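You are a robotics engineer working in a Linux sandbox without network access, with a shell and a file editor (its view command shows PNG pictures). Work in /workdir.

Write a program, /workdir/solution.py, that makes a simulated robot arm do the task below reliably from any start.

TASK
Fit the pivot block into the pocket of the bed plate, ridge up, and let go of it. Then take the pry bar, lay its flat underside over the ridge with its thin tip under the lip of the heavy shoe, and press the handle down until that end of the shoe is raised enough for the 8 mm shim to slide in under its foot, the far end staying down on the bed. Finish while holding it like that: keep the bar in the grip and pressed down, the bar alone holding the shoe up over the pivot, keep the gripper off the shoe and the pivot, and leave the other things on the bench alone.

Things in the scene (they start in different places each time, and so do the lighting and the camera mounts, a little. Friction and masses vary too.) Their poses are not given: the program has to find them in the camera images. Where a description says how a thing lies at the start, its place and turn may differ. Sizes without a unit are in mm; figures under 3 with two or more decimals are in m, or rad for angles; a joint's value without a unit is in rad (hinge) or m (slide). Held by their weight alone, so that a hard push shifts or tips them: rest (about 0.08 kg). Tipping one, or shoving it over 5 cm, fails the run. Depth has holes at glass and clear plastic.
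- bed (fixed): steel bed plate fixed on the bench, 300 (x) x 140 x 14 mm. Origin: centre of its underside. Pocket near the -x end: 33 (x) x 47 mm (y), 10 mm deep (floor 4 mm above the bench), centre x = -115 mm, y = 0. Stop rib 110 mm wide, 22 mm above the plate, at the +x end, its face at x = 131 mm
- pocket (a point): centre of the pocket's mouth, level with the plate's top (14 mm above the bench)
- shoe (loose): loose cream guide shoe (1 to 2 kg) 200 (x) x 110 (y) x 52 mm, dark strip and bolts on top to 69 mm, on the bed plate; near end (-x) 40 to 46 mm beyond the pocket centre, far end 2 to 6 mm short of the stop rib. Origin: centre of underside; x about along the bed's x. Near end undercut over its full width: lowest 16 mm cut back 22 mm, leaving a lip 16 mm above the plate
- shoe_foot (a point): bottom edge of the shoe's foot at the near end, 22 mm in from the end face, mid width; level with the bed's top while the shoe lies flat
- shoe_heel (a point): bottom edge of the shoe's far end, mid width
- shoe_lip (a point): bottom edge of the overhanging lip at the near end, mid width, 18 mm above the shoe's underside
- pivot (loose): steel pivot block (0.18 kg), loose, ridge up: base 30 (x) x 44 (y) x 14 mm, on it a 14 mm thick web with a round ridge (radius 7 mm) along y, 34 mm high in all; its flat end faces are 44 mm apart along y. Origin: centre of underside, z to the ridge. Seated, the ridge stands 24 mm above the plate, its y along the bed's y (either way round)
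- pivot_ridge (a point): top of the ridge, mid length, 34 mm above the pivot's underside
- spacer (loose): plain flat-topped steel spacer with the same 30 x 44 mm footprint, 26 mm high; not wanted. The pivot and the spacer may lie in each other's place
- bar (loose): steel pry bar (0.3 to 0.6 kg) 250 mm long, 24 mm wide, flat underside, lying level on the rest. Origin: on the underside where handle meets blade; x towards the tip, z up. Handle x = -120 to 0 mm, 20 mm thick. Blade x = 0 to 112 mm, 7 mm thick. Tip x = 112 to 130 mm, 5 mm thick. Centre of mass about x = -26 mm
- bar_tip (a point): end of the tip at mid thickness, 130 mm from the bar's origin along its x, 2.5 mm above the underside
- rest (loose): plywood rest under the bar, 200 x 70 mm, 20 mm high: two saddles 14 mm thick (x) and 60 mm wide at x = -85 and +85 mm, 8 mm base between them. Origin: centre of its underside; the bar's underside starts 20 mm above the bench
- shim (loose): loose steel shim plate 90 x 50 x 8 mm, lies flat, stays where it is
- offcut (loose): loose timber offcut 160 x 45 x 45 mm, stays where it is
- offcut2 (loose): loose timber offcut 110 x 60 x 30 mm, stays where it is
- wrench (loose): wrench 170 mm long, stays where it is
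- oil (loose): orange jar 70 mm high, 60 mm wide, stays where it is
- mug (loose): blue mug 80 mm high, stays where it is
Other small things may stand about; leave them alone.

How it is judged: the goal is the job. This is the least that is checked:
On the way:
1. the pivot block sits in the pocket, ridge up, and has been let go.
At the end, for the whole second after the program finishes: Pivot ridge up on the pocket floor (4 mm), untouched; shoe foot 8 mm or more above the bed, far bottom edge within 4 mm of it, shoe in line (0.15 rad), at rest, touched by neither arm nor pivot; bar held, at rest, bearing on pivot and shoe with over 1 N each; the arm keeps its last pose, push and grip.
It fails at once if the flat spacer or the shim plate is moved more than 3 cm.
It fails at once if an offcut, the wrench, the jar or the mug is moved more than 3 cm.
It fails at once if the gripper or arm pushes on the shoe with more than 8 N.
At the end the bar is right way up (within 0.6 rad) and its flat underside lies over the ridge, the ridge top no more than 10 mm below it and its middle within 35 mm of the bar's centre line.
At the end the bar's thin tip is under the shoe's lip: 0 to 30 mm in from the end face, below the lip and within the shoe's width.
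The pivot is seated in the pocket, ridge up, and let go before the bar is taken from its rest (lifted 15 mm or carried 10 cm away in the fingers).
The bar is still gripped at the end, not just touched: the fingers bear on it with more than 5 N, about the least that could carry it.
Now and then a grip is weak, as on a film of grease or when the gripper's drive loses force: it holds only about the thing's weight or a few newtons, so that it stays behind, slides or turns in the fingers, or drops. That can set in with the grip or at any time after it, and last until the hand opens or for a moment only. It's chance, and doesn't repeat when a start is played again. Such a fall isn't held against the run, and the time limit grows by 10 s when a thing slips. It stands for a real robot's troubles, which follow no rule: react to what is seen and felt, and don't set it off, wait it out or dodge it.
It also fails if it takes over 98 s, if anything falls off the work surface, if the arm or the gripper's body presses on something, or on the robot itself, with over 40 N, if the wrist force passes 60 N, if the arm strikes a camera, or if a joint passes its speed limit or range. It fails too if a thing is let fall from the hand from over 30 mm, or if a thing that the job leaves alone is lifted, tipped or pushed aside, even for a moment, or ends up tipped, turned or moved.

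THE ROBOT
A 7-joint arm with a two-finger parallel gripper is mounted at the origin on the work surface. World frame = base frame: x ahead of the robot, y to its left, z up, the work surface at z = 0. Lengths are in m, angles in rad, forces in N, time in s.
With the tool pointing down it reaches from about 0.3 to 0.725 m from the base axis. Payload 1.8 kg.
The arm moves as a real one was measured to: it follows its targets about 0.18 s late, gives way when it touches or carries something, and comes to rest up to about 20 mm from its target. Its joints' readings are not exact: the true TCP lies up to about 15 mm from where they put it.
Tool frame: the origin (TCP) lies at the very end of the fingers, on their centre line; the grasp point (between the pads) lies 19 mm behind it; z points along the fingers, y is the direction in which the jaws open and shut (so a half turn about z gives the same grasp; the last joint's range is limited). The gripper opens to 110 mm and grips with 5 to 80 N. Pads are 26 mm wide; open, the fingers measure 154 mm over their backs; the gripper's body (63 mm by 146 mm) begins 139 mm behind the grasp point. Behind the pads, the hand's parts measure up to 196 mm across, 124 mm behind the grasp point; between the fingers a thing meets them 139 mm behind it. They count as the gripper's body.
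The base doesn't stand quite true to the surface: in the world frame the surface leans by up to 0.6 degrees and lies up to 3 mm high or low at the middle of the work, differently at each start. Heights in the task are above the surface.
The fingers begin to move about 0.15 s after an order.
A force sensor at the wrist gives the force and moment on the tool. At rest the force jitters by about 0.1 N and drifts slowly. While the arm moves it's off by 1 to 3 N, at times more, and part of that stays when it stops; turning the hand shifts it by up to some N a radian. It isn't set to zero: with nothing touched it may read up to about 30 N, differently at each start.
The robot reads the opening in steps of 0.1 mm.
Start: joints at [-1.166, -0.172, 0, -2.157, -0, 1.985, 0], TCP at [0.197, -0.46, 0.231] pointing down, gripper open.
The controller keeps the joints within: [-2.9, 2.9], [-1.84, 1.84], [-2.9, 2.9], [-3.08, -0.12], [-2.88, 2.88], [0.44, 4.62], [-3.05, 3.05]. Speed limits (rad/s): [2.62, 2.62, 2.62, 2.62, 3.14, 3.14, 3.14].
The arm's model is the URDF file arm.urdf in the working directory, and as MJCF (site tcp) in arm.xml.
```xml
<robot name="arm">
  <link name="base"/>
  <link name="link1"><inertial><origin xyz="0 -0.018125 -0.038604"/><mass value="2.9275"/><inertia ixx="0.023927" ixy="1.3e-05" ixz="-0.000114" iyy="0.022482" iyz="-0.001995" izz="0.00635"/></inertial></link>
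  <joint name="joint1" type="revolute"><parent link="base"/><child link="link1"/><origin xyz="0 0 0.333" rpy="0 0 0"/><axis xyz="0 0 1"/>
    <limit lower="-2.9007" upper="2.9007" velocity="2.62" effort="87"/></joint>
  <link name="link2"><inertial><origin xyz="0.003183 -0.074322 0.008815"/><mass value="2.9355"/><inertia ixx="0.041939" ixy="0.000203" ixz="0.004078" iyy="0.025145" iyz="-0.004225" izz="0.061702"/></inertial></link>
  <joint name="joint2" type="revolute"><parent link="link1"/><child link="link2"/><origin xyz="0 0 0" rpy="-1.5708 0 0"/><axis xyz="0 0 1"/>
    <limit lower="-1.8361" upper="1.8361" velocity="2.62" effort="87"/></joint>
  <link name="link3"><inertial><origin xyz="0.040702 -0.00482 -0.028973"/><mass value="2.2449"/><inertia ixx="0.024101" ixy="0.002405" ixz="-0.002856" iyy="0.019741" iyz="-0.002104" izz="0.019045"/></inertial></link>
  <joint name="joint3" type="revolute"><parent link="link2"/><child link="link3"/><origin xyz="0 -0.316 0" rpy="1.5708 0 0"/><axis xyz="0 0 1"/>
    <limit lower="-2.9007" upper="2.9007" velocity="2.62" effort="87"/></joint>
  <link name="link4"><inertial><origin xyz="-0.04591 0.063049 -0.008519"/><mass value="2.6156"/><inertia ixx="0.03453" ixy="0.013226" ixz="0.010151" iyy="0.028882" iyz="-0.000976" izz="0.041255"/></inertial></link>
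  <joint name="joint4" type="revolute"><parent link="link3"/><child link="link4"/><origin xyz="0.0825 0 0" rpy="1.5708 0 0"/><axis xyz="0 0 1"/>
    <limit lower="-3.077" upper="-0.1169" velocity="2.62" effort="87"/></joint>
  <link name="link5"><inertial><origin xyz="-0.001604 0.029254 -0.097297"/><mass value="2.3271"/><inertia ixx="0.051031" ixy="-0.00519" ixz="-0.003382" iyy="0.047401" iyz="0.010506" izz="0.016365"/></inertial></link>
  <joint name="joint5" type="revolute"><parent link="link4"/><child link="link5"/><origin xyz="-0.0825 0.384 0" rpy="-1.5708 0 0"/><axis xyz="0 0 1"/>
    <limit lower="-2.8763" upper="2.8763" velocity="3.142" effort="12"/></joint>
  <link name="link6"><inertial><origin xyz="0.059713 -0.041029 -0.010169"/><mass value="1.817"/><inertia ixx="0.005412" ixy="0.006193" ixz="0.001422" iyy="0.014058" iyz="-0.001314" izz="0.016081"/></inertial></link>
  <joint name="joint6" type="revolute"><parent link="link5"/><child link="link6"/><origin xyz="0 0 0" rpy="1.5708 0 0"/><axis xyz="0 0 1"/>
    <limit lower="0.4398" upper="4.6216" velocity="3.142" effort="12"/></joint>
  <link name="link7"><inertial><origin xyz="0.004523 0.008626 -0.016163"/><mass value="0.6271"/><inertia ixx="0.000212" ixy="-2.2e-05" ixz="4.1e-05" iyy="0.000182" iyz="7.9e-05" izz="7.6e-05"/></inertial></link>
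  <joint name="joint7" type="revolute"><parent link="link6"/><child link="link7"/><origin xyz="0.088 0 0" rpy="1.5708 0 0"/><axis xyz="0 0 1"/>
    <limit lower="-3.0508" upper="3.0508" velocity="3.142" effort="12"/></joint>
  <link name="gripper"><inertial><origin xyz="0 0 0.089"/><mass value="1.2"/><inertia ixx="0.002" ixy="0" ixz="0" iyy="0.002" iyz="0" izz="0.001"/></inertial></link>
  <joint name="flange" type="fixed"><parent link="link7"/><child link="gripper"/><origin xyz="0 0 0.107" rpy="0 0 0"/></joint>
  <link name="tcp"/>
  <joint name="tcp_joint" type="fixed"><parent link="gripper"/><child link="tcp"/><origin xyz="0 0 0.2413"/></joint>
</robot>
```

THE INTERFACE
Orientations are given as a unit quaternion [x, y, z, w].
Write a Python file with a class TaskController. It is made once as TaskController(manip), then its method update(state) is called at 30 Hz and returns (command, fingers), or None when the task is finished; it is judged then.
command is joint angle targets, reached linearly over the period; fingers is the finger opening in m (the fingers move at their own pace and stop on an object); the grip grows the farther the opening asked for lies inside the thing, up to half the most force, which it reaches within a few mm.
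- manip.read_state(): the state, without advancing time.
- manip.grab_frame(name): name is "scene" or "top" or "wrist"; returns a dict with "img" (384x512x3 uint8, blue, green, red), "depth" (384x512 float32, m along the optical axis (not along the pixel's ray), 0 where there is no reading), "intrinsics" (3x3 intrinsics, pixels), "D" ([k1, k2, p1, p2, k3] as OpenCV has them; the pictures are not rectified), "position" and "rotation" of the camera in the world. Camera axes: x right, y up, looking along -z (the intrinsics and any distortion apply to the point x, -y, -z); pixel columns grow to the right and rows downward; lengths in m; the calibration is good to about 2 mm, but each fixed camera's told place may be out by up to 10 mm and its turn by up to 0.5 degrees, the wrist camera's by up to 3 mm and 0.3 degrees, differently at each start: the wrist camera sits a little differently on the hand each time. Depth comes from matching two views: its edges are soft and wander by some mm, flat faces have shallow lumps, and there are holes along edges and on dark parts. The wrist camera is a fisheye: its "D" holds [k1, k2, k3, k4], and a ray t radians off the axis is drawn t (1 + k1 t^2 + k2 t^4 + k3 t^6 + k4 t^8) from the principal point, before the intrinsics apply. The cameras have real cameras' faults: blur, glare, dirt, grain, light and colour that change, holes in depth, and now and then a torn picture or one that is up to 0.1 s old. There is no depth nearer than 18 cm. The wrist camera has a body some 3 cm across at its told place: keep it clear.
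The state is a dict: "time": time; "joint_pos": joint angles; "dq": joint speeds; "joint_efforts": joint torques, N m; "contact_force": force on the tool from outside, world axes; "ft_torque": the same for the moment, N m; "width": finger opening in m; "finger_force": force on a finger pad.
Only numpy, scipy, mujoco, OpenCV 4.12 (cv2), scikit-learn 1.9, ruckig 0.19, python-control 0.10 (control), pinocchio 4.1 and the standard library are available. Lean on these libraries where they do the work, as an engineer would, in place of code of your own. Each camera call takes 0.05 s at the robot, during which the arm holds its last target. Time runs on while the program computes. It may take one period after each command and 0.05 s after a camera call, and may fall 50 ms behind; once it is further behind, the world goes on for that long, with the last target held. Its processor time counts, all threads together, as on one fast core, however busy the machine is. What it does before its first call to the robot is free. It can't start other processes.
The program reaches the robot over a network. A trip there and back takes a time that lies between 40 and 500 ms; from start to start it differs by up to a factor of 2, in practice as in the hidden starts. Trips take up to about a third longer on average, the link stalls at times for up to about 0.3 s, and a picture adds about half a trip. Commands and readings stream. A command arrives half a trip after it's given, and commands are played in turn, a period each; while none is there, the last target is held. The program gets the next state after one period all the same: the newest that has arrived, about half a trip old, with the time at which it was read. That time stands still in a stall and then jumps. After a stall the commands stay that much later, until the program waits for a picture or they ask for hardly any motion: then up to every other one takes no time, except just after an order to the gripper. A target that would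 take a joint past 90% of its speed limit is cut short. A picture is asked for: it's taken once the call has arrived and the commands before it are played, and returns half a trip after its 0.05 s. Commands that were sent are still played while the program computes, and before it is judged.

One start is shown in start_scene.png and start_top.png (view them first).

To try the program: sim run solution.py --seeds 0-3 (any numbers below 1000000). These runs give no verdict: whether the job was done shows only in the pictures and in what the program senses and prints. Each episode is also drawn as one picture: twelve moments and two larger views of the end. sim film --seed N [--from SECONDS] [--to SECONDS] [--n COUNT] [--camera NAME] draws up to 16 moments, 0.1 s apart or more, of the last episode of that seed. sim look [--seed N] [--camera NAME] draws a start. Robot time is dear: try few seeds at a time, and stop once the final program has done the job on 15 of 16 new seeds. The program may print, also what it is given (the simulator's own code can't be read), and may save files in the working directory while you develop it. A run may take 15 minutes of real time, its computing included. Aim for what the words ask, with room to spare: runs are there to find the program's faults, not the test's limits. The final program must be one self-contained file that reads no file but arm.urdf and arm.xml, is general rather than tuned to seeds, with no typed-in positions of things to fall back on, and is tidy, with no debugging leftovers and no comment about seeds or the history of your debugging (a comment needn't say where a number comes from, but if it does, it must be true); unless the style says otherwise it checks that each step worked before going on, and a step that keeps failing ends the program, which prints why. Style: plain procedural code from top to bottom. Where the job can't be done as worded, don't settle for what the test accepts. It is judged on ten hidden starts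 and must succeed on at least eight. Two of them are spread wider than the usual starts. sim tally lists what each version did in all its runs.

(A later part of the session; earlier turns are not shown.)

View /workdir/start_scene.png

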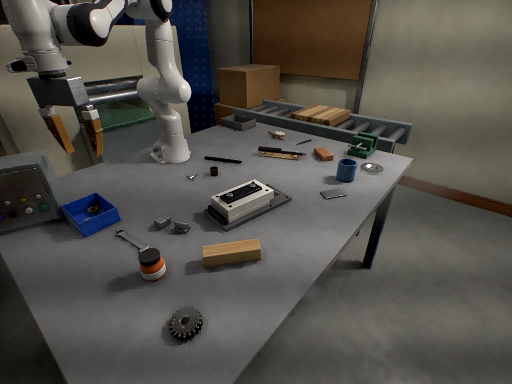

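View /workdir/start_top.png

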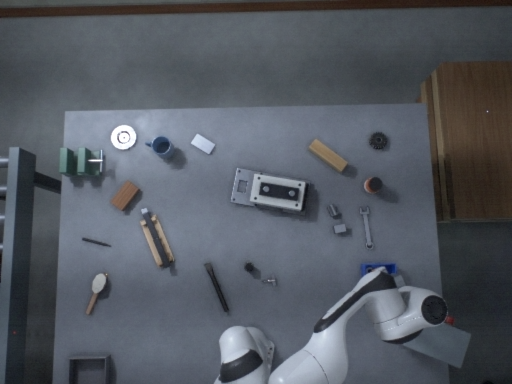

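```bash
cd /workdir; sed -n 1,470p solution.py
```

```bash
cd /workdir; sed -n '471,$p' solution.py
```

```text
"""Seat the pivot block in the bed's pocket, then lever the shoe up with the pry bar.

The top camera gives the rough layout. All fine measurements come from fitting models of
the parts to the wrist camera's depth, close to where they are needed. The arm is a soft
spring with dry friction, so its targets are offset by the torque each motion needs, and
contacts are made by asking for a small force.

Poses are 4x4 matrices in the bench frame: the base frame, levelled and shifted at every
wrist picture so that the bench under the hand is the plane z = 0.
"""
from contextlib import suppress
from types import SimpleNamespace

import cv2
import mujoco
import numpy as np
from scipy import ndimage
from scipy.interpolate import PchipInterpolator
from scipy.optimize import least_squares
from scipy.spatial import KDTree
from scipy.spatial.transform import Rotation
from sklearn.linear_model import RANSACRegressor

RATE = 30
MM = 0.001
DEG = np.pi / 180

# The arm's servo: springs and dampers at the joints and at the flange.
JOINT_SPRING = np.diag([40, 30, 50, 25, 35, 25, 10.0])
FLANGE_SPRING = np.diag([400, 400, 400, 15, 15, 15.0])
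JOINT_DAMPER = np.diag([4, 6, 5, 5, 3, 2, 1.0])
FLANGE_DAMPER = np.diag([37, 37, 37, 2, 2, 2.0])
FRICTION = np.array([0.8, 0.95, 0.9, 0.7, 0.9, 0.74, 0.33])
SAG_TORQUE = np.array([0, -1.85, 0, 0.93, 0.2, 0.15, 0])
EASY_ELBOW, STRAIGHT_ELBOW = -1.15, -0.65  # joint 4; the arm is at full stretch at -0.47
EASY_WRIST = 2.85  # joint 6; the wrist is singular at pi
JOINT_SPEED = 1.8

# The parts, in their own frames. Boxes are (x0, x1, half width in y, z0, z1[, centre y]) in mm.
SHAPES = {
    "bed": [(-150, 150, 70, 0, 4), (-150, -131.5, 70, 4, 14), (-98.5, 150, 70, 4, 14),
            (-131.5, -98.5, 23.25, 4, 14, 46.75), (-131.5, -98.5, 23.25, 4, 14, -46.75),
            (131, 145, 55, 14, 36)],
    "shoe": [(-78, 100, 55, 0, 16), (-100, 100, 55, 16, 52), (-70, 80, 24, 52, 62),
             (-55, -35, 10, 62, 69), (45, 65, 10, 62, 69)],
    "pivot": [(-15, 15, 22, 0, 14), (-7, 7, 22, 14, 27)],
    "bar": [(-120, 0, 12, 0, 20), (0, 112, 12, 0, 7), (112, 130, 12, 0, 5)],
    "rest": [(-100, 100, 35, 0, 8), (-92, -78, 30, 8, 20), (78, 92, 30, 8, 20)],
}
RIDGE_RADIUS = 7 * MM
RIDGE_AXIS_Z = 27 * MM
POCKET_X = -115 * MM
POCKET_FLOOR = 4 * MM
PLATE_TOP = 14 * MM
SHOE_X = 28 * MM
REST_TOP = 20 * MM
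TIP_X = 130 * MM
LIP_Z = 16 * MM
PIVOT_WIDTH = 44 * MM
PIVOT_WEIGHT = 1.8
BAR_WIDTH = 24 * MM
BAR_WEIGHT = 4.4  # nominal; the servo trim takes up the difference
SHOE_MOMENT = 0.38  # about the ridge, for half the weight of a middling shoe

GRIP_TILTS = np.array([22, 16, 10, 4]) * DEG  # the hand leans back over the handle to keep tip and shoe in view
TIP_DEPTH = 11 * MM  # how far the tip is slid under the lip
FOOT_LIFT = 13.5 * MM  # aimed for; the shim needs 8 mm
FIRM_GRIP = 30.0  # a sound grip reads 40 N on a finger pad
LEAST_GRIP = 12.0
PAD_GIVE = 12 * MM  # the soft pads close less than this far into what they hold
FORCE_LIMIT = 22.0  # no step needs this much at the wrist
ATTEMPTS = 4

BODY_ROW = 315  # the gripper's body fills the wrist picture below this row


class Failure(Exception):
    """The job cannot be finished; the message says why."""


class Retry(Exception):
    """A step went wrong in a way that calls for a fresh grip; the message says why."""


# ---------------------------------------------------------------- poses

def pose(x=0.0, y=0.0, z=0.0, yaw=0.0, pitch=0.0, roll=0.0):
    """A pose from a position and turns about z, y, x; a positive pitch dips the x axis."""
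    T = np.eye(4)
    T[:3, :3] = Rotation.from_euler("ZYX", [yaw, pitch, roll]).as_matrix()
    T[:3, 3] = x, y, z
    return T


def coords(T):
    """The six numbers that pose() takes."""
    return np.r_[T[:3, 3], Rotation.from_matrix(T[:3, :3]).as_euler("ZYX")]


def apply(T, points):
    return np.asarray(points) @ T[:3, :3].T + T[:3, 3]


def wrap(angle):
    return (angle + np.pi) % (2 * np.pi) - np.pi


inv = np.linalg.inv
DOWN = pose(roll=np.pi)


# ---------------------------------------------------------------- models of the parts

def build_parts():
    """A MuJoCo model of the bench and the parts, used only to cast rays.

    Each piece has a body of its own, which keeps mj_multiRay's culling from clipping corners.
    """
    spec = mujoco.MjSpec()
    spec.worldbody.add_geom(type=mujoco.mjtGeom.mjGEOM_PLANE, size=[0, 0, 1])
    for name, boxes in SHAPES.items():
        body = spec.worldbody.add_body(name=name, mocap=True)
        for x0, x1, half, z0, z1, *y in boxes:
            piece = body.add_body(pos=np.array([(x0 + x1) / 2, sum(y), (z0 + z1) / 2]) * MM)
            piece.add_geom(type=mujoco.mjtGeom.mjGEOM_BOX, size=np.array([(x1 - x0) / 2, half, (z1 - z0) / 2]) * MM)
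    ridge = spec.body("pivot").add_body(pos=[0, 0, RIDGE_AXIS_Z], quat=[1, 1, 0, 0])
    ridge.add_geom(type=mujoco.mjtGeom.mjGEOM_CYLINDER, size=[RIDGE_RADIUS, 22 * MM, 0])
    model = spec.compile()
    return model, mujoco.MjData(model)


PARTS, PARTS_DATA = build_parts()


def cast(layout, eye, rays):
    """Distance along each ray to the parts in layout (name: pose), and the part it hits."""
    PARTS_DATA.mocap_pos[:] = 0, 0, -100
    for name, T in layout.items():
        i = PARTS.body(name).mocapid[0]
        PARTS_DATA.mocap_pos[i] = T[:3, 3]
        mujoco.mju_mat2Quat(PARTS_DATA.mocap_quat[i], T[:3, :3].ravel())
    mujoco.mj_kinematics(PARTS, PARTS_DATA)
    count = rays.size // 3
    geom, distance = np.zeros(count, np.int32), np.zeros(count)
    mujoco.mj_multiRay(PARTS, PARTS_DATA, eye, rays.ravel(), None, True, -1, geom, distance, None, count, 20.0)
    return distance.reshape(rays.shape[:-1]), PARTS.body_rootid[PARTS.geom_bodyid[geom]].reshape(rays.shape[:-1])


def model_heights(layout, xy):
    """Height of the parts in layout over each bench point, as seen from far above."""
    eye = np.r_[xy.reshape(-1, 2).mean(0), 10.0]
    rays = np.concatenate([xy, np.zeros_like(xy[..., :1])], -1) - eye
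    return (1 - cast(layout, eye, rays)[0]) * eye[2]


# ---------------------------------------------------------------- pictures

RAY_CACHE = {}


def camera_points(name, frame):
    """The frame's depth as points in the camera's axes, and the rays at unit depth."""
    if name not in RAY_CACHE:
        rows, cols = np.indices(frame["depth"].shape)
        pixels = np.stack([cols, rows], -1).reshape(-1, 1, 2).astype(float)
        undistort = cv2.fisheye.undistortPoints if name == "wrist" else cv2.undistortPoints
        flat = undistort(pixels, np.array(frame["intrinsics"]), np.array(frame["D"])).reshape(*rows.shape, 2)
        RAY_CACHE[name] = np.dstack([flat[..., 0], -flat[..., 1], -np.ones(rows.shape)])
    return RAY_CACHE[name] * frame["depth"][..., None], RAY_CACHE[name]


def camera_pose(frame):
    T = np.eye(4)
    T[:3, :3] = Rotation.from_quat(frame["rotation"]).as_matrix()
    T[:3, 3] = frame["position"]
    return T


def levelling(points, centre, tolerance):
    """The turn about centre and the lift that bring the bench among points to z = 0."""
    near = points[(np.abs(points[:, 2]) < 0.04) & (np.linalg.norm(points[:, :2] - centre[:2], axis=1) < 0.45)]
    if len(near) < 2000:
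        return None
    near = near[::len(near) // 2000] - centre
    plane = RANSACRegressor(residual_threshold=tolerance, max_trials=40, random_state=0)
    plane = plane.fit(near[:, :2], near[:, 2]).estimator_
    for _ in range(2):
        on_plane = np.abs(plane.predict(near[:, :2]) - near[:, 2]) < tolerance
        plane.fit(near[on_plane, :2], near[on_plane, 2])
    if on_plane.mean() < 0.35 or np.hypot(*plane.coef_) > 4 * DEG:
        return None
    turn = Rotation.align_vectors([0, 0, 1], [*-plane.coef_, 1])[0].as_matrix()
    return turn, -plane.intercept_ - centre[2]


def levelled(T, turn, lift):
    """A pose turned about its own origin and lifted."""
    T = T.copy()
    T[:3, :3] = turn @ T[:3, :3]
    T[2, 3] += lift
    return T


def hand_mask(frame, mount, width):
    """The wrist picture's pixels that the fingers or the gripper's body may cover."""
    mask = np.zeros(frame["depth"].shape, np.uint8)
    mask[BODY_ROW:] = 1
    for side in (-1, 1):
        outline = [(x, side * (width / 2 + y), -back) for back in np.linspace(-0.002, 0.12, 8)
                   for x in (-0.016, 0.014) for y in (-0.002, 0.006 + 0.45 * back)]
        seen = apply(inv(mount), outline) * [1, -1, -1]
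        pixels = cv2.fisheye.projectPoints(seen[None], np.zeros(3), np.zeros(3),
                                           np.array(frame["intrinsics"]), np.array(frame["D"]))[0]
        cv2.fillConvexPoly(mask, cv2.convexHull(pixels.round().astype(np.int32)), 1)
    return mask > 0


def finger_offset(frame, mount, width):
    """Where along the tool's y the wrist camera sees the middle of the open fingers, or None."""
    points = apply(mount, camera_points("wrist", frame)[0][frame["depth"] > 0])
    pads = points[(np.abs(points[:, 2] + 0.03) < 0.015) & (np.abs(points[:, 0]) < 0.006), 1]
    faces = [pads[np.abs(pads - side * width / 2) < 0.008] for side in (-1, 1)]
    if min(map(len, faces)) < 40:
        return None
    return (np.median(faces[0]) + np.median(faces[1])) / 2


def wrist_view(frame, tool, mount, width):
    """A wrist frame taken at the given tool pose, in the bench frame; None if no bench is seen."""
    points, rays = camera_points("wrist", frame)
    valid = (frame["depth"] > 0) & ~hand_mask(frame, mount, width)
    level = levelling(apply(tool @ mount, points[valid][::7]), tool[:3, 3], 1.5 * MM)
    if level is None:
        return None
    tool = levelled(tool, *level)
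    camera = tool @ mount
    return SimpleNamespace(tool=tool, level=level, eye=camera[:3, 3], rays=rays @ camera[:3, :3].T,
                           depth=frame["depth"], valid=valid, points=apply(camera, points[valid]), cell=2 * MM)


def top_view(frames):
    """The top frames' points over the robot's side of the bench, in the bench frame."""
    points = np.vstack([apply(camera_pose(f), camera_points("top", f)[0][f["depth"] > 0]) for f in frames])
    points = points[(points[:, 0] > 0.15) & (np.hypot(points[:, 0], points[:, 1]) < 0.95) & (points[:, 2] > -0.04)]
    centre = np.array([0.5, 0, 0])
    level = levelling(points, centre, 8 * MM)
    if level is None:
        raise Failure("the top camera does not show the bench")
    return SimpleNamespace(points=(points - centre) @ level[0].T + centre + [0, 0, level[1]], cell=4 * MM)


# ---------------------------------------------------------------- finding parts

def grid(centre, cells, cell):
    """Bench points on a square grid of 2 * cells + 1 a side."""
    steps = np.arange(-cells, cells + 1) * cell
    return np.stack(np.meshgrid(steps, steps, indexing="ij"), -1) + centre


def height_map(view, centre, cells):
    """Mean height of the view's points in each cell of grid(), and which cells have any."""
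    size = 2 * cells + 1
    index = np.round((view.points[:, :2] - centre) / view.cell).astype(int) + cells
    inside = np.all((index >= 0) & (index < size), axis=1)
    flat = index[inside] @ [size, 1]
    count = np.bincount(flat, minlength=size * size).reshape(size, size)
    total = np.bincount(flat, view.points[inside, 2], size * size).reshape(size, size)
    return total / np.maximum(count, 1), count > 0


def search(view, group, centre, radius, yaws, count=1, ground=None):
    """The best places for a group of parts (name: pose) in the view's height map, as (cost, pose).

    The cost is 0 for a perfect match and 1 for bare bench. The parts in ground count as bench.
    """
    half = int(max(np.abs(T[0, 3]) + np.abs(np.array(SHAPES[n][0][:3])).max() * MM for n, T in group.items())
               * 1.15 / view.cell + 0.02 / view.cell)
    reach = int(radius / view.cell)
    heights, seen = height_map(view, centre, half + reach)
    if ground:
        known = ndimage.maximum_filter(model_heights(ground, grid(centre, half + reach, view.cell)), 3)
        heights[heights < known + 4 * MM] = 0
    shape = model_heights(group, grid(np.zeros(2), half, view.cell)).astype(np.float32)
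    margin = ndimage.binary_dilation(shape > MM, iterations=int(0.012 / view.cell)).astype(np.float32)
    shape = cv2.GaussianBlur(shape, (0, 0), 0.9)
    heights = (np.clip(heights, -0.005, shape.max() + 0.015) * seen).astype(np.float32)
    costs = []
    for yaw in yaws:
        turn = cv2.getRotationMatrix2D((half, half), yaw / DEG, 1)
        model, weight = (cv2.warpAffine(a, turn, shape.shape) for a in (shape, margin))
        terms = ((heights ** 2, weight), (heights, -2 * model), ((0.35 + 0.65 * seen).astype(np.float32), model ** 2))
        costs.append(sum(cv2.matchTemplate(a, b, cv2.TM_CCORR) for a, b in terms) / np.sum(model ** 2))
    best_yaw, cost = np.argmin(costs, 0), np.min(costs, 0)
    places = grid(centre, reach, view.cell)
    found = []
    for _ in range(count):
        at = np.unravel_index(np.argmin(cost), cost.shape)
        found.append((cost[at], pose(*places[at], 0, yaws[best_yaw[at]])))
        cost[np.linalg.norm(places - places[at], axis=-1) < 0.035] = np.inf
    return found


def refine(view, layout_of, names, leeway, clutter=0.0):
    """Fit layout_of(p) to the view's depth around the named parts, starting from p = 0.

    leeway is how far each parameter may plausibly move. Unknown things on the bench count only
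    as far as they are taller than clutter. Returns the layout and the share of the named parts'
    pixels, away from their soft edges, that agree with it (0 if hardly any show).
    """
    leeway = np.array(leeway, float)
    p = np.zeros(len(leeway))
    ids = [PARTS.body(name).id for name in names]
    rough = np.isin(cast(layout_of(p), view.eye, view.rays[::4, ::4])[1], ids)
    if np.sum(rough & view.valid[::4, ::4]) < 8:
        return layout_of(p), 0.0
    area = np.kron(ndimage.binary_dilation(rough, iterations=4), np.ones((4, 4), bool)) & view.valid
    fine = max(1, int(np.sqrt(area.sum() / 6000)))
    rows, cols = ndimage.find_objects(area.astype(int))[0]
    for stride, blur, step, cap in ((fine + 2, 4.0, 0.3, 20 * MM), (fine, 2.5, 0.15, 12 * MM)):
        window = np.s_[rows.start:rows.stop:stride, cols.start:cols.stop:stride]
        used = area[window]
        rays, depth = view.rays[window][used], view.depth[window][used]
        weight = cv2.GaussianBlur(used.astype(float), (0, 0), blur / stride)[used]
        image = np.zeros(used.shape)

        def misfit(p):
            distance, hit = cast(layout_of(p), view.eye, rays)
            error = distance - depth
            image[used] = np.clip(error - np.clip(error, 0, clutter) * (hit == 0), -cap, cap)
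            return np.r_[cv2.GaussianBlur(image, (0, 0), blur / stride)[used] / weight / MM, p / leeway]

        def slope(p):
            return np.transpose([(misfit(p + d) - misfit(p - d)) / (2 * d.sum()) for d in np.diag(leeway * step)])

        start = p
        p = start + least_squares(lambda d: misfit(start + d), np.zeros(len(p)), lambda d: slope(start + d),
                                  x_scale=leeway, max_nfev=5).x
    distance, hit = cast(layout_of(p), view.eye, view.rays[window])
    interior = ndimage.binary_erosion(np.isin(hit, ids), iterations=2 if fine == 1 else 1)[used]
    above_bench = view.eye[2] + rays[:, 2] * depth > 2 * MM
    agree = ((np.abs(distance[used] - depth) < 3 * MM) & above_bench)[interior]
    return layout_of(p), float(np.mean(agree)) if len(agree) > 30 else 0.0


def refit(view, name, T, ground):
    """Fit a loose part's whole pose, starting from T; None if it is not there."""
    turn, clutter = (0.04, 11 * MM) if name == "bar" else (0.15, 0.0)  # the rest's base is 8 mm thick
    corners = np.array([(x, y, box[3]) for box in SHAPES[name] for x in box[:2] for y in (-box[2], box[2])]) * MM
    for enough in (0.85, 0.7):
        start = T
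        layout, agreement = refine(view, lambda p: {**ground, name: start @ pose(*p)}, [name],
                                   [5 * MM, 5 * MM, 5 * MM, turn, turn, 0.12], clutter)
        T = layout[name]
        if agreement > enough and apply(T, corners)[:, 2].min() > -5 * MM:
            return T
    return None


def locate(view, name, centre, radius, yaws, rests, ground):
    """Find a loose part that lies in about one of the poses in rests; None if it is not there."""
    guesses = [(cost, T @ rest) for rest in rests
               for cost, T in search(view, {name: rest}, centre, radius, yaws, 1, ground)]
    for _, guess in sorted(guesses, key=lambda guess: guess[0])[:6]:
        T = refit(view, name, guess, ground)
        if T is not None:
            return T
    return None


def track(view, layout, names):
    """Shift and turn a layout on the bench as one piece to fit the view; empty if it does not fit."""
    anchor = pose(*view.tool[:2, 3])

    def shifted(p):
        shift = anchor @ pose(p[0], p[1], 0, p[2]) @ inv(anchor)
        return {name: shift @ T if name in names else T for name, T in layout.items()}

    layout, agreement = refine(view, shifted, names, [5 * MM, 5 * MM, 0.04])
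    return layout if agreement > 0.6 else {}


def survey(manip):
    """The rough layout of the bench, from the top camera."""
    view = top_view([manip.grab_frame("top") for _ in range(2)])
    middle = np.array([0.5, 0.0])
    turns = np.arange(0, 360, 9) * DEG
    cost, shoe = search(view, {"bed": pose(-SHOE_X), "shoe": pose(z=PLATE_TOP)}, middle, 0.3, turns)[0]
    if cost > 0.25:
        raise Failure("the top camera does not show the bed and shoe")
    cost, rest = search(view, {"bar": pose(z=REST_TOP), "rest": pose()}, middle, 0.5, turns)[0]
    if cost > 0.34:
        raise Failure("the top camera does not show the bar")
    bed = shoe @ pose(-SHOE_X)
    blocks = [T[:2, 3] for _, T in search(view, {"pivot": pose()}, middle, 0.5, turns[:20:4], 60)
              if T[0, 3] > 0.25 and 0.3 < np.hypot(*T[:2, 3]) < 0.78][:ATTEMPTS]
    heights, seen = height_map(view, middle, 150)
    heights = ndimage.uniform_filter(heights, 3) / np.maximum(ndimage.uniform_filter(seen * 1.0, 3), 0.1)
    places = grid(middle, 150, view.cell)
    on_rest = np.all(np.abs((places - rest[:2, 3]) @ rest[:2, :2]) < [0.145, 0.035], axis=-1)
    tall = (heights > np.where(on_rest, 0.055, 0.015)) & (heights < 0.12)
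    return SimpleNamespace(
        fixture={"bed": bed, "shoe": bed @ pose(SHOE_X, 0, PLATE_TOP)}, fixture_measured=False,
        bar_home=rest @ pose(z=REST_TOP), blocks=np.reshape(blocks, (-1, 2)),
        obstacles=np.c_[places[tall], heights[tall]])


def shift_survey(scene, shift):
    """Move what only the top camera has seen by the error that the wrist camera has revealed."""
    scene.obstacles[:, :2] += shift
    scene.bar_home = pose(*shift) @ scene.bar_home
    scene.fixture = {name: pose(*shift) @ T for name, T in scene.fixture.items()}


def measure_fixture(view, scene, others):
    """Find the bed and the shoe on it afresh. Returns whether they are in the view."""
    x, y, _, yaw = coords(scene.fixture["bed"])[:4]
    group = {"bed": pose(), "shoe": pose(SHOE_X, 0, PLATE_TOP)}
    bed = search(view, group, np.array([x, y]), 0.06, yaw + np.arange(-12, 13, 2) * DEG)[0][1]

    def placed(p):
        return {**others, "bed": bed @ pose(POCKET_X + p[0], p[1], 0, p[2]) @ pose(-POCKET_X),
                "shoe": bed @ pose(SHOE_X - 0.1 + p[3], p[4], PLATE_TOP, p[5]) @ pose(0.1)}

    layout, agreement = refine(view, placed, list(group), [5 * MM, 5 * MM, 0.04] * 2)
    if agreement < 0.6:
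        return False
    if not scene.fixture_measured:
        shift_survey(scene, (layout["shoe"] - scene.fixture["shoe"])[:2, 3])
    scene.fixture, scene.fixture_measured = {name: layout[name] for name in group}, True
    return True


def track_fixture(view, scene, others):
    """Follow the drift of the arm's readings by refitting the fixture as one piece."""
    layout = track(view, {**scene.fixture, **others}, list(scene.fixture))
    if layout:
        scene.fixture = {name: layout[name] for name in scene.fixture}


def clear_height(scene, path, margin):
    """A height that passes over everything within margin of the bench points in path."""
    near = KDTree(np.reshape(path, (-1, 2))).query(scene.obstacles[:, :2])[0] < margin
    return np.max(scene.obstacles[near, 2], initial=0.035) + 0.015


# ---------------------------------------------------------------- the arm

ARM = mujoco.MjModel.from_xml_path("arm.xml")
ARM_DATA = mujoco.MjData(ARM)


def kinematics(q):
    """The TCP's pose in the base frame and its Jacobian."""
    ARM_DATA.qpos[:] = q
    mujoco.mj_fwdPosition(ARM, ARM_DATA)
    T, J = np.eye(4), np.zeros((6, 7))
    T[:3, :3], T[:3, 3] = ARM_DATA.site("tcp").xmat.reshape(3, 3), ARM_DATA.site("tcp").xpos
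    mujoco.mj_jacSite(ARM, ARM_DATA, J[:3], J[3:], ARM.site("tcp").id)
    return T, J


def joints_for(T, q):
    """Joint angles near q that put the TCP at T, leaving the third joint where it is."""
    for _ in range(8):
        now, J = kinematics(q)
        error = np.r_[T[:3, 3] - now[:3, 3], Rotation.from_matrix(T[:3, :3] @ now[:3, :3].T).as_rotvec()]
        if np.abs(error).max() < 1e-6:
            break
        J[:, 2] = 0
        q = q + np.linalg.lstsq(J, error, rcond=1e-4)[0]
```

```text
    margin = np.minimum(q - ARM.jnt_range[:, 0], ARM.jnt_range[:, 1] - q).min()
    if np.abs(error).max() > MM or margin < 0.05 or q[3] > STRAIGHT_ELBOW:
        raise Failure(f"the hand cannot reach {T[:3, 3].round(3)}")
    return q


def servo(q):
    """The servo's stiffness and damping, the arm's inertia and the TCP's Jacobian at q."""
    J = kinematics(q)[1]
    flange, inertia = np.zeros((6, 7)), np.zeros((7, 7))
    mujoco.mj_jacBody(ARM, ARM_DATA, flange[:3], flange[3:], ARM.body("gripper").id)
    mujoco.mj_fullM(ARM, ARM_DATA, inertia)
    return (JOINT_SPRING + flange.T @ FLANGE_SPRING @ flange, JOINT_DAMPER + flange.T @ FLANGE_DAMPER @ flange,
            inertia, J)


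def tick(robot, q, dither=True):
    """One period of following the joint reference q; raises Retry on a lost hold or a hard push.

    The target leads q by the torque for damping, inertia, friction, load and push. Slow joints
    also get a dither as strong as their friction, so that they creep home instead of sticking.
    """
    speed = (q - robot.q) * RATE
    stiffness, damping, inertia, J = servo(q)
    fast = np.tanh(np.abs(speed) / 0.04)
    robot.ticks += 1
    shake = (1 if robot.ticks % 4 < 2 else -1) * dither
    torque = (robot.trim + damping @ speed + inertia @ (speed - robot.speed) * RATE
              + FRICTION * ((0.6 + 0.35 * fast) * np.tanh(speed / 0.003) + (1 - fast) * shake)
              + J.T @ (robot.push + [0, 0, robot.load, 0, 0, 0]))
    robot.q, robot.speed = q, speed
    yield q + np.linalg.solve(stiffness, torque), robot.fingers
    lost = robot.held and robot.state["width"] < robot.held - PAD_GIVE
    force = np.linalg.norm(robot.state["contact_force"] - robot.free_force)
    robot.strain = robot.strain + 1 if force > FORCE_LIMIT else min(robot.strain + 1, 0)
    if lost or robot.strain > 2:
        robot.speed, robot.push = np.zeros(7), np.zeros(6)
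        if lost:
            robot.held, robot.load = 0.0, 0.0
            robot.let_go_at = levelled(kinematics(robot.state["joint_pos"])[0], *robot.level)
            raise Retry("it left the fingers")
        robot.q, robot.strain = np.array(robot.state["joint_pos"]), -2 * RATE
        raise Retry(f"the hand met {force:.0f} N")


def hold(robot, seconds, dither=True):
    for _ in range(round(seconds * RATE)):
        yield from tick(robot, robot.q, dither)


def tool_target(robot):
    """Where the TCP is meant to be just now, in the bench frame."""
    return levelled(kinematics(robot.q)[0], *robot.level)


def follow(robot, path, seconds, load=None, push=None):
    """Run smoothly along path(0..1), blending to a new load and push (a wrench at the TCP)."""
    turn, lift = robot.level
    loads = robot.load, robot.load if load is None else load
    pushes = robot.push, np.zeros(6) if push is None else push
    for u in np.linspace(0, 1, round(seconds * RATE) + 1)[1:]:
        u = u ** 3 * (10 - 15 * u + 6 * u * u)
        robot.load = (1 - u) * loads[0] + u * loads[1]
        robot.push = (1 - u) * pushes[0] + u * pushes[1]
        yield from tick(robot, joints_for(levelled(path(u), turn.T, -lift), robot.q))


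def path_through(poses):
    """A smooth path(0..1) through tool poses, and its length with turns counted as distance."""
    points = np.array([coords(T @ DOWN) for T in poses])
    azimuth = np.arctan2(points[:, 1], points[:, 0])
    points[:, 3] = azimuth + wrap(points[:, 3] - azimuth)
    legs = np.linalg.norm(np.diff(points, axis=0) * [1, 1, 1, 0.22, 0.3, 0.3], axis=1)
    knots = np.r_[0, np.cumsum(np.sqrt(legs + 1e-6))]
    spline = PchipInterpolator(knots / knots[-1], points)
    return lambda u: pose(*spline(u)) @ DOWN, legs.sum()


def joint_path(robot, path, steps=24):
    """Joint angles at even steps along a path that starts where the arm is."""
    turn, lift = robot.level
    joints = [robot.q]
    for u in np.linspace(0, 1, steps + 1)[1:]:
        joints.append(joints_for(levelled(path(u), turn.T, -lift), joints[-1]))
    return np.array(joints)


def move(robot, *targets, speed=0.4, load=None, push=None):
    """Move the TCP through the target poses without stopping, slowly enough for every joint."""
    path, length = path_through([tool_target(robot), *targets])
    steps = np.diff(joint_path(robot, path), axis=0)
    seconds = max(0.35, 1.875 * length / speed, 2.4 * np.sqrt(length * len(targets)),
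                  1.875 * np.abs(steps).max() * len(steps) / JOINT_SPEED)
    yield from follow(robot, path, seconds, load, push)


def within_easy_reach(robot, T):
    """Whether the arm gets to T with its elbow and its wrist still well bent."""
    try:
        q = joint_path(robot, path_through([tool_target(robot), T])[0])[-1]
    except Failure:
        return False
    return q[3] < EASY_ELBOW and q[5] < EASY_WRIST


def rise(robot, height, load=None):
    """Move straight up until the TCP is at least at the given height."""
    T = tool_target(robot)
    T[2, 3] = max(T[2, 3], height)
    yield from move(robot, T, speed=0.2, load=load)


def look(robot, settle=0.3, touching=False):
    """Come to rest and return a wrist view. Unless touching something, learn the servo's trim."""
    yield from hold(robot, settle)
    for _ in range(ATTEMPTS):
        yield from hold(robot, 1 / RATE, dither=False)
        frame = robot.manip.grab_frame("wrist")
        robot.state = robot.manip.read_state()
        tool = camera_pose(frame) @ inv(robot.told_mount)
        offset = None if robot.held else finger_offset(frame, robot.told_mount, robot.state["width"])
        if offset is not None:
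            robot.offsets.append(offset)
        mount = pose(y=-np.median(robot.offsets or [0])) @ robot.told_mount
        view = wrist_view(frame, tool, mount, robot.state["width"])
        if view:
            break
    else:
        raise Failure("the wrist camera does not show the bench")
    robot.level = view.level
    view.force = np.array(robot.state["contact_force"])
    if not touching:
        q = np.array(robot.state["joint_pos"])
        robot.trim = robot.trim + 0.7 * servo(q)[0] @ np.clip(robot.q - q, -0.02, 0.02)
        robot.q, robot.free_force = q, view.force
    return view


def check_grip(robot, least):
    if robot.state["finger_force"] < least:
        raise Retry(f"the grip is only {robot.state['finger_force']:.0f} N")


def grip(robot, width):
    """Close gently on a thing of the given width; raises Retry unless it is held firmly."""
    for robot.fingers in np.linspace(robot.fingers, width - 2 * PAD_GIVE, 14):
        yield from hold(robot, 1 / RATE)
    for _ in range(2 * RATE):
        yield from hold(robot, 1 / RATE)
        if robot.state["finger_force"] > FIRM_GRIP:
            break
    yield from hold(robot, 0.2)
    check_grip(robot, FIRM_GRIP)
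    if abs(robot.state["width"] - width) > PAD_GIVE:
        raise Retry(f"the fingers stopped at {robot.state['width'] / MM:.0f} mm")
    robot.held = width


def release(robot, opening):
    """Open the fingers, taking load and push off the arm as they let go."""
    T = tool_target(robot)
    if robot.held:
        robot.let_go_at = T
    robot.held, robot.fingers = 0.0, opening
    yield from follow(robot, lambda u: T, 0.4, load=0.0)
    for _ in range(2 * RATE):
        if robot.state["width"] > opening - 4 * MM:
            return
        yield from hold(robot, 1 / RATE)
    raise Failure("the fingers do not open")


def in_hand(view, name, grasp, others):
    """The held part's pose in the tool frame, allowing for a slide or turn between the pads."""
    pads = pose(z=-0.012)
    size, sideways = (0.1, 2 * MM) if name == "bar" else (0.03, 0.01 * MM)
    for turn in np.array([0, 1, -1, 2, -2, 3, -3, 4, -4]) * 0.012 / size:
        def placed(p):
            slip = pads @ pose(p[0], p[1], p[2], p[3], p[4] + turn) @ inv(pads)
            return {**others, name: view.tool @ slip @ grasp}

        layout, agreement = refine(view, placed, [name], [4 * MM, sideways, 4 * MM, sideways / size, 4 * MM / size])
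        if agreement > 0.7:
            return inv(view.tool) @ layout[name]
    raise Retry("it is not seen in the fingers")


def put_back(robot, place):
    """Take the held part over everything to the pose it came from and lower it there."""
    hand = place @ inv(robot.grasp)
    if np.linalg.norm((hand - tool_target(robot))[:2, 3]) > 0.02:
        yield from rise(robot, 0.14)
        yield from move(robot, pose(z=0.14 - hand[2, 3]) @ hand, speed=0.3)
    yield from move(robot, pose(z=0.015) @ hand, hand, speed=0.15)
    yield from hold(robot, 0.2)


def report(robot, text):
    print(f"{robot.state['time']:5.1f} s  {text}")


# ---------------------------------------------------------------- seating the pivot

def pocket_pose(scene):
    """The pose of a pivot seated in the middle of the pocket."""
    return scene.fixture["bed"] @ pose(POCKET_X, 0, POCKET_FLOOR)


def find_pivot(robot, scene, places):
    """Look at the given bench points in turn until the pivot is seen ridge up."""
    for place in places:
        robot.fingers = 0.11
        yield from move(robot, pose(*place, 0.13, coords(scene.fixture["bed"])[3]) @ pose(-0.03) @ DOWN, speed=0.5)
        view = yield from look(robot, 0.15)
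        by_pocket = np.linalg.norm(place - pocket_pose(scene)[:2, 3]) < 0.13
        ground = scene.fixture if by_pocket and measure_fixture(view, scene, {}) else {}
        pivot = locate(view, "pivot", place, 0.24, np.arange(0, 180, 15) * DEG, [pose(), pose(z=PLATE_TOP)], ground)
        if pivot is not None and pivot[2, 2] > np.cos(35 * DEG):
            facing = abs(wrap(coords(pivot)[3] - 0.75 * coords(scene.fixture["bed"])[3])) < np.pi / 2
            return pivot if facing else pivot @ pose(yaw=np.pi)
    raise Failure("the pivot is nowhere to be seen ridge up")


def pivot_grip(pivot):
    """The tool pose in the pivot's frame. If the pivot lies tilted, the hand leans half as far."""
    pitch, roll = coords(pivot)[4:]
    return pose(z=24 * MM, pitch=-pitch / 2, roll=-roll) @ pose(z=-8 * MM) @ DOWN


def pick_pivot(robot, scene, pivot):
    """Grip the pivot by its end faces and lift it a little."""
    robot.fingers = PIVOT_WIDTH + 18 * MM
    yield from move(robot, *(pose(z=height) @ pivot @ pivot_grip(pivot) for height in (0.08, 0.04)))
    view = yield from look(robot)
    pivot = refit(view, "pivot", pivot, scene.fixture if scene.fixture_measured else {})
    if pivot is None:
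        raise Retry("it is not where it was seen")
    hand = pivot_grip(pivot)
    yield from move(robot, pose(z=0.025) @ pivot @ hand, pivot @ hand, speed=0.12)
    yield from hold(robot, 0.15)
    yield from grip(robot, PIVOT_WIDTH)
    robot.grasp = inv(hand)
    yield from move(robot, pose(z=0.02) @ pivot @ hand, speed=0.1, load=PIVOT_WEIGHT)


def watch_pivot(robot, view, ground):
    """Measure the pivot in the fingers; raises Retry if it can no longer be seated from this grip."""
    robot.grasp = in_hand(view, "pivot", robot.grasp, ground)
    tcp = inv(robot.grasp)[:3, 3]
    if -robot.grasp[2, 2] < np.cos(20 * DEG) or not 11 * MM < tcp[2] < 28 * MM or abs(tcp[0]) > 12 * MM:
        raise Retry("it has shifted too far in the fingers")
    return view.tool @ robot.grasp


def carry_pivot(robot, scene):
    """Carry the pivot round the shoe, no higher than need be, to just short of the pocket."""
    bed = scene.fixture["bed"]
    here = apply(inv(bed), tool_target(robot)[:3, 3])[:2]
    aside = 0.15 * np.sign(inv(bed)[1, 3])
    route = [here]
    if here[0] > POCKET_X + 0.03:
        if here[1] / aside < 0.8:
            route.append([here[0], 0.8 * aside])
        route += [[min(here[0] - 0.03, 0.1), aside], [POCKET_X - 0.02, aside]]
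    route.append([POCKET_X - 0.045, 0])
    route = apply(bed, np.c_[route, np.zeros(len(route))])[:, :2]
    height = clear_height(scene, np.linspace(route[:-1], route[1:], 20), 0.06)
    yaws = np.linspace(coords(tool_target(robot) @ DOWN)[3], coords(bed)[3], len(route))
    poses = [pose(*xy, height, yaw) @ inv(robot.grasp) for xy, yaw in zip(route, yaws)]
    yield from rise(robot, poses[0][2, 3])
    yield from move(robot, *poses[1:], speed=0.35)


def insert_pivot(robot, scene):
    """Line the held pivot up over the pocket and lower it in. Returns once it is on the floor."""
    for _ in range(ATTEMPTS):
        view = yield from look(robot)
        if measure_fixture(view, scene, {"pivot": view.tool @ robot.grasp}):
            break
    else:
        raise Failure("the wrist camera does not show the pocket")
    watch_pivot(robot, view, scene.fixture)
    press = np.array([0, 0, -1.5, 0, 0, 0])
    for _ in range(2):
        for _ in range(ATTEMPTS):
            yield from move(robot, pose(z=15 * MM) @ pocket_pose(scene) @ inv(robot.grasp), speed=0.12)
            view = yield from look(robot, 0.5)
            pivot = watch_pivot(robot, view, scene.fixture)
            track_fixture(view, scene, {"pivot": pivot})
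            if np.abs((inv(pocket_pose(scene)) @ pivot)[:2, 3]).max() < 0.9 * MM:
                break
        seat = pocket_pose(scene) @ inv(robot.grasp)
        yield from move(robot, pose(z=12 * MM) @ seat, seat, speed=0.025, push=press)
        view = yield from look(robot, touching=True)
        if (view.tool @ robot.grasp)[2, 3] > POCKET_FLOOR + 3 * MM:
            report(robot, "the pivot is caught on the rim; feeling for the pocket")

            def spiral(u):
                radius, angle = 7 * MM * np.sin(np.pi * u), 8 * np.pi * u
                return pose(radius * np.cos(angle), radius * np.sin(angle), 7 * MM) @ seat

            yield from move(robot, spiral(0), push=press)
            yield from follow(robot, spiral, 3.5, push=press)
            yield from move(robot, seat, push=2 * press)
            view = yield from look(robot, touching=True)
        robot.grasp = in_hand(view, "pivot", robot.grasp, scene.fixture)
        if (view.tool @ robot.grasp)[2, 3] < POCKET_FLOOR + 3 * MM:
            return
        yield from move(robot, pose(z=18 * MM) @ seat)
    raise Retry("it does not go into the pocket")


def confirm_seated(robot, scene):
    """Back away from the pocket and check that the pivot stands free on its floor."""
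    yield from rise(robot, 0.06)
    robot.fingers = 0.11
    yield from move(robot, pocket_pose(scene) @ pose(-0.04, 0, 0.1) @ DOWN, speed=0.25)
    view = yield from look(robot, 0.15)
    if not measure_fixture(view, scene, {"pivot": pocket_pose(scene)}):
        raise Retry("the pocket is not seen")
    seat = pocket_pose(scene)
    pivot = refit(view, "pivot", seat, scene.fixture)
    if pivot is None:
        raise Retry("it is not seen in the pocket")
    error = coords(inv(seat) @ pivot)
    if np.any(np.abs(error) > [5 * MM, 5 * MM, 2.5 * MM, 0.2, 0.2, 0.1]):
        raise Retry("it does not sit on the pocket's floor")
    scene.fixture["pivot"] = seat @ pose(*np.clip(error[:2], -1.5 * MM, 1.5 * MM))
    report(robot, f"pivot seated and let go, {error[2] / MM:+.1f} mm from the pocket's floor")
< truncated lines 330-387 >
... bar)
    return -6 * MM < depth < 0.04 and abs(aside) < 0.07 and height < 0.05


def find_bar(robot, scene, guesses, rests):
    """Look for the bar near each guessed pose in turn. Returns its pose and the view it is in."""
    robot.fingers = 0.11
    for guess in guesses:
        x, y, _, yaw = coords(guess)[:4]
        yield from move(robot, pose(x, y, 0.14, yaw) @ pose(-0.02) @ DOWN, speed=0.5)
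        view = yield from look(robot, 0.15)
        view.cell = 4 * MM
        bar = locate(view, "bar", np.array([x, y]), 0.14, yaw + np.arange(-60, 61, 3) * DEG, rests, scene.fixture)
        if bar is not None:
            return bar, view
    raise Failure("the bar is not to be seen lying upright or on its side")


def swept_by(start, end, grasp):
    """Points along the held bar at even steps of a move from one tool pose to another."""
    path, length = path_through([start, end])[0], np.linspace([-0.12, 0, 0], [TIP_X, 0, 0], 24)
    return np.array([apply(path(u) @ grasp, length) for u in np.linspace(0, 1, 15)])


def roll_upright(robot, scene, bar, view):
    """Tip a bar that lies on its side past its balance, so that it settles on its underside.

    It is first swung to point away from the base, where the wrist can lean sideways freely.
    """
    side = np.sign(bar[2, 1])
    bar = bar @ pose(z=0.01, roll=side * np.pi / 2 - coords(bar)[5]) @ pose(z=-0.01)
    edge = pose(*coords(bar)[:5]) @ pose(-0.026, 0, -BAR_WIDTH / 2)
    hand = pose(0, -side * 0.01, 0.011) @ DOWN
    x, y, _, yaw = coords(edge)[:4]
    azimuth = np.arctan2(y, x)
    swung = pose(x, y, 0, azimuth + np.clip(wrap(yaw - azimuth), -0.4, 0.4))
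    swept = swept_by(edge @ hand, swung @ hand, inv(edge @ hand) @ bar)[..., :2]
    ground = view.points[np.abs(apply(inv(edge), view.points)[:, 1]) > 0.03]
    swung[2, 3] = np.max(ground[KDTree(swept[-1]).query(ground[:, :2])[0] < 0.015, 2], initial=0) + 3 * MM
    if swung[2, 3] > 0.03 or clear_height(scene, apply(swung, [0, side * 0.17, 0])[:2], 0.06) > 0.06 + swung[2, 3]:
        raise Failure("the bar lies on its side with no room to turn it over")
    robot.fingers = 0.042
    yield from move(robot, pose(z=0.04) @ edge @ hand, speed=0.3)
    yield from look(robot)
    yield from move(robot, edge @ hand, speed=0.1)
    yield from grip(robot, 0.02)
    height = clear_height(scene, swept, 0.04) + 0.011
    yield from rise(robot, height, load=BAR_WEIGHT)
    yield from move(robot, pose(z=height - 0.011 - swung[2, 3]) @ swung @ hand)
    yield from move(robot, swung @ pose(z=5 * MM, roll=-side * 56 * DEG) @ hand, speed=0.3)
    yield from hold(robot, 0.2)
    yield from release(robot, 0.034)
    yield from move(robot, tool_target(robot) @ pose(z=-0.03), pose(z=0.09) @ swung @ hand, speed=0.3)
    return swung @ pose(0.026)


def unrolled(bar):
    """The bar's pose once upright jaws have squared it about the middle of its handle."""
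    return bar @ pose(z=0.01, roll=-coords(bar)[5]) @ pose(z=-0.01)


def bar_grip(robot, scene, bar, view):
    """The tool pose in the bar's frame: near its centre of mass, as deep as the ground allows."""
    bar = unrolled(bar)
    points = apply(inv(bar), view.points)
    beside = points[np.abs(np.abs(points[:, 1]) - 0.024) < 0.007]
    options = []
    for x in (-0.021, -0.035, -0.05, -0.065):
        under_fingers = beside[np.abs(beside[:, 0] - x) < 0.018, 2]
        depth = max(-2 * MM, np.percentile(np.r_[under_fingers, -0.02], 85) + 5 * MM)
        options.append((depth - 0.2 * x, x, depth))
    _, x, depth = min(options)
    if depth > 13 * MM:
        raise Failure("there is no room for the fingers beside the bar's handle")
    for tilt in GRIP_TILTS:
        hand = pose(x, 0, depth, pitch=-tilt) @ DOWN
        if all(within_easy_reach(robot, T @ hand) for T in (bar, bar_over_ridge(scene, -2 * DEG, 0.055))):
            break
    return hand


def watch_bar(robot, view, scene):
    """Measure the bar in the fingers; raises Retry if it has slipped since it was picked up."""
    robot.grasp = in_hand(view, "bar", robot.grasp, scene.fixture)
    slip = coords(scene.bar_hand @ robot.grasp @ pose(*scene.bar_hand[:3, 3])) - np.r_[scene.bar_hand[:3, 3], 0, 0, 0]
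    if abs(slip[0]) > 15 * MM or abs(slip[2]) > 9 * MM or abs(slip[4]) > 10 * DEG:
        raise Retry("it has shifted too far in the fingers")
    return view.tool @ robot.grasp


def withdraw(robot, scene):
    """If the tip is at the shoe, let the shoe down and draw the bar back out."""
    tool, ridge = tool_target(robot), ridge_frame(scene)
    if not tip_at_shoe(scene, tool @ robot.grasp):
        return
    depth, _, height = tip_in_shoe(scene.fixture["shoe"], tool @ robot.grasp)
    if depth > 0 and height > LIP_Z - 3 * MM:
        turn = (height - LIP_Z + 3 * MM) / (0.043 + depth)
        yield from follow(robot, lambda u: ridge @ pose(pitch=u * turn) @ inv(ridge) @ tool, 0.6 + 3 * turn,
                          load=BAR_WEIGHT)
    bar = tool_target(robot) @ robot.grasp
    yield from move(robot, bar @ pose(-depth - 0.02, 0, 2 * MM) @ inv(robot.grasp), speed=0.06, load=BAR_WEIGHT)


def pick_bar(robot, scene, bar, view):
    """Grip the bar's handle and lift it clear."""
    hand = scene.bar_hand = bar_grip(robot, scene, bar, view)
    robot.fingers = BAR_WIDTH + 20 * MM
    yield from move(robot, pose(z=0.035) @ unrolled(bar) @ hand, speed=0.3)
    view = yield from look(robot)
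    scene.empty_force = view.force
    bar = refit(view, "bar", bar, scene.fixture)
    if bar is None:
        raise Retry("it is not where it was seen")
    if np.linalg.norm(tip_in_shoe(scene.fixture["shoe"], bar)) < 0.07:
        track_fixture(view, scene, {"bar": bar})
    bar = unrolled(bar)
    yield from move(robot, pose(z=0.022) @ bar @ hand, bar @ hand, speed=0.12)
    yield from hold(robot, 0.2)
    yield from grip(robot, BAR_WIDTH)
    robot.grasp = inv(hand)
    yield from withdraw(robot, scene)
    yield from move(robot, pose(z=0.022) @ tool_target(robot), speed=0.1, load=BAR_WEIGHT)
    view = yield from look(robot, 0.15)
    watch_bar(robot, view, scene)
    check_grip(robot, FIRM_GRIP)


def carry_bar(robot, scene, slope):
    """Swing the bar into line with the bed, low and as level as reach allows, then dip its tip."""
    start = tool_target(robot)
    for dip in np.linspace(0, slope, 4):
        end = bar_over_ridge(scene, dip, -0.02, 0.015) @ inv(robot.grasp)
        if within_easy_reach(robot, end):
            break
    swept = swept_by(start, end, robot.grasp)
    height = clear_height(scene, swept[..., :2], 0.04)
    yield from rise(robot, start[2, 3] + height - swept[0, :, 2].min())
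    yield from move(robot, pose(z=height - swept[-1, :, 2].min()) @ end, speed=0.22)
    yield from move(robot, bar_over_ridge(scene, slope, 0.01, 0.02) @ inv(robot.grasp), speed=0.25)


def slide_under_lip(robot, scene):
    """Bring the bar over the ridge and slide its tip under the lip. Returns its slope and reach."""
    ahead = apply(inv(ridge_frame(scene)) @ scene.fixture["shoe"], [-0.1, 0, 0])[0] + TIP_DEPTH
    gap = 1.5 * MM
    slope = np.arctan(24.5 * MM / ahead)  # the tip ends about 2 mm over the plate
    reach = (ahead - (RIDGE_RADIUS + gap) * np.sin(slope)) / np.cos(slope)

    def hand(back, gap):
        return bar_over_ridge(scene, slope, reach - back, gap) @ inv(robot.grasp)

    yield from carry_bar(robot, scene, slope)
    view = yield from look(robot)
    track_fixture(view, scene, {"bar": watch_bar(robot, view, scene)})
    for _ in range(ATTEMPTS - 1):
        yield from move(robot, hand(0.023, 2 * gap), speed=0.1)
        view = yield from look(robot, 0.4)
        track_fixture(view, scene, {"bar": watch_bar(robot, view, scene)})
        scene.bar_weight = np.clip(scene.empty_force[2] - view.force[2], 3, 6)
        yield from move(robot, hand(0.02, gap), hand(0, gap), speed=0.04)
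        view = yield from look(robot, touching=True)
        bar = watch_bar(robot, view, scene)
        track_fixture(view, scene, {"bar": bar})
        depth, _, height = tip_in_shoe(scene.fixture["shoe"], bar)
        report(robot, f"tip {depth / MM:.1f} mm under the lip")
        if depth > TIP_DEPTH - 4 * MM and height < LIP_Z:
            return slope, reach
    raise Retry("its tip does not go under the lip")


def measure_lever(robot, view, scene):
    """What the view and the wrist force say about the bar, the ridge and the tipped shoe."""
    robot.grasp = in_hand(view, "bar", robot.grasp, scene.fixture)
    bar = view.tool @ robot.grasp

    def tipped(angle, x=0.0, y=0.0):
        return scene.fixture["shoe"] @ pose(0.1 + x, y, pitch=angle) @ pose(-0.1)

    depth, _, height = tip_in_shoe(scene.fixture["shoe"], bar)
    expected = max(0.0, (height - LIP_Z) / (0.2 - depth))
    layout = track(view, {**scene.fixture, "bar": bar, "shoe": tipped(expected)}, ["bed", "pivot", "shoe"])
    if layout:
        shift = layout["bed"] @ inv(scene.fixture["bed"])
        scene.fixture = {name: shift @ T for name, T in scene.fixture.items()}
    layout, agreement = max((refine(view, lambda p: {**scene.fixture, "bar": bar, "shoe": tipped(angle + p[0], *p[1:])},
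                                    ["shoe"], [0.03, 3 * MM, 3 * MM]) for angle in (expected, 0.0)),
                            key=lambda fit: fit[1])
    if agreement < 0.5:
        raise Retry("the shoe is not seen ahead of it")
    ridge = apply(inv(bar), ridge_frame(scene)[:3, 3])
    return SimpleNamespace(
        lift=apply(layout["shoe"], [-0.078, 0, 0])[2] - PLATE_TOP, depth=tip_in_shoe(layout["shoe"], bar)[0],
        aside=ridge[1], gap=-ridge[2] - RIDGE_RADIUS, pressing=view.force[2] - scene.empty_force[2])


def press_handle(robot, scene, slope, reach):
    """Roll the bar over the ridge until the shoe's foot is up and stays up."""
    goal, press = -0.5 * DEG, scene.bar_weight + 2.5
    for attempt in range(ATTEMPTS + 1):
        def rolled(u):
            turn = u * (slope - goal)
            return bar_over_ridge(scene, slope - turn, reach + RIDGE_RADIUS * turn) @ inv(robot.grasp)

        ridge, force = ridge_frame(scene), np.array([0, 0, -press])
        push = np.r_[force, np.cross(ridge[:3, 3] - rolled(1)[:3, 3], force) - SHOE_MOMENT * ridge[:3, 1]]
        yield from move(robot, rolled(0), speed=0.05, push=robot.push if robot.push.any() else 0.6 * push)
        yield from follow(robot, rolled, 0.5 + 4 * abs(slope - goal), push=push)
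        view = yield from look(robot, 0.4, touching=True)
        lever = measure_lever(robot, view, scene)
        report(robot, f"foot {lever.lift / MM:.1f} mm up, tip {lever.depth / MM:.1f} mm in, "
                      f"bar {lever.gap / MM:+.1f} mm from the ridge, hand pressing {lever.pressing:.1f} N, "
                      f"grip {robot.state['finger_force']:.0f} N")
        check_grip(robot, LEAST_GRIP)
        if not 4 * MM < lever.depth < 26 * MM or abs(lever.aside) > 15 * MM:
            raise Retry("it has slid out of place")
        # A heavy bar outweighs a light shoe, and a grip that lets it turn can then add no force.
        least_press = 0.0 if attempt < 2 else 1.5 - scene.bar_weight
        if abs(lever.lift - FOOT_LIFT) < 3 * MM and lever.gap < 2 * MM and lever.pressing > least_press:
            if (yield from stays_put(robot)):
                return
        slope, reach = goal, reach + RIDGE_RADIUS * (slope - goal)
        goal -= np.clip((FOOT_LIFT - lever.lift) / reach, -0.1, 0.1)
        press += np.clip(1.5 - lever.pressing, 0, 1.5) * (attempt < 2)
    raise Retry("the shoe does not come to rest at the right height")


def stays_put(robot):
    """Whether hand, grip and force stay as they are while the arm keeps its last target."""
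    before = robot.manip.read_state()
    yield from hold(robot, 0.6, dither=False)
    check_grip(robot, LEAST_GRIP)
    moved = kinematics(robot.state["joint_pos"])[0] - kinematics(before["joint_pos"])[0]
    return (np.linalg.norm(moved[:3, 3]) < MM and abs(robot.state["finger_force"] - before["finger_force"]) < 5
            and np.linalg.norm(np.subtract(robot.state["contact_force"], before["contact_force"])) < 1.5)


def let_go_of_bar(robot, scene):
    """Leave the bar where it is safe: lying over the ridge if it already does, else on its rest."""
    if robot.held and robot.grasp is not None:
        bar = tool_target(robot) @ robot.grasp
        if not (tip_at_shoe(scene, bar) and coords(bar)[4] < 8 * DEG):
            with suppress(Retry):
                yield from withdraw(robot, scene)
                yield from put_back(robot, scene.bar_home)
    yield from release(robot, BAR_WIDTH + 20 * MM)
    yield from rise(robot, 0.14)


def lever_shoe(robot, scene):
    """Lift the shoe's end with the bar, starting over from where the bar lies if need be."""
    bar, view = yield from find_bar(robot, scene, [scene.bar_home, scene.bar_home @ pose(0.03)], BAR_RESTS[:1])
    scene.bar_home = unrolled(bar)
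    for _ in range(ATTEMPTS + 1):
        robot.grasp = None
        try:
            if abs(coords(bar)[5]) > 45 * DEG:
                report(robot, "the bar lies on its side; turning it over")
                bar = yield from roll_upright(robot, scene, bar, view)
            else:
                yield from pick_bar(robot, scene, bar, view)
                report(robot, "bar picked up")
                slope, reach = yield from slide_under_lip(robot, scene)
                yield from press_handle(robot, scene, slope, reach)
                return
        except Retry as why:
            report(robot, f"bar: {why}")
            yield from let_go_of_bar(robot, scene)
        last = bar if robot.grasp is None else robot.let_go_at @ robot.grasp
        bar, view = yield from find_bar(robot, scene, [last, last @ pose(0.05), scene.bar_home], BAR_RESTS)
    raise Failure("the shoe could not be levered up")


# ---------------------------------------------------------------- the job

def do_job(robot):
    try:
        frame = robot.manip.grab_frame("wrist")
        robot.state = robot.manip.read_state()
        robot.q, robot.free_force = np.array(robot.state["joint_pos"]), np.array(robot.state["contact_force"])
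        robot.told_mount = inv(kinematics(robot.q)[0]) @ camera_pose(frame)
        scene = survey(robot.manip)
        yield from seat_pivot(robot, scene)
        yield from lever_shoe(robot, scene)
        report(robot, "done: the bar holds the shoe up")
    except (Failure, Retry) as why:
        report(robot, f"giving up: {why}")


class TaskController:
    def __init__(self, manip):
        self.robot = SimpleNamespace(
            manip=manip, state=None, ticks=0,
            q=None, speed=np.zeros(7), trim=SAG_TORQUE, load=0.0, push=np.zeros(6), free_force=None, strain=0,
            fingers=0.11, held=0.0, grasp=None, let_go_at=None,
            level=(np.eye(3), 0.0), told_mount=None, offsets=[])
        self.job = do_job(self.robot)

    def update(self, state):
        self.robot.state = state
        return next(self.job, None)
```

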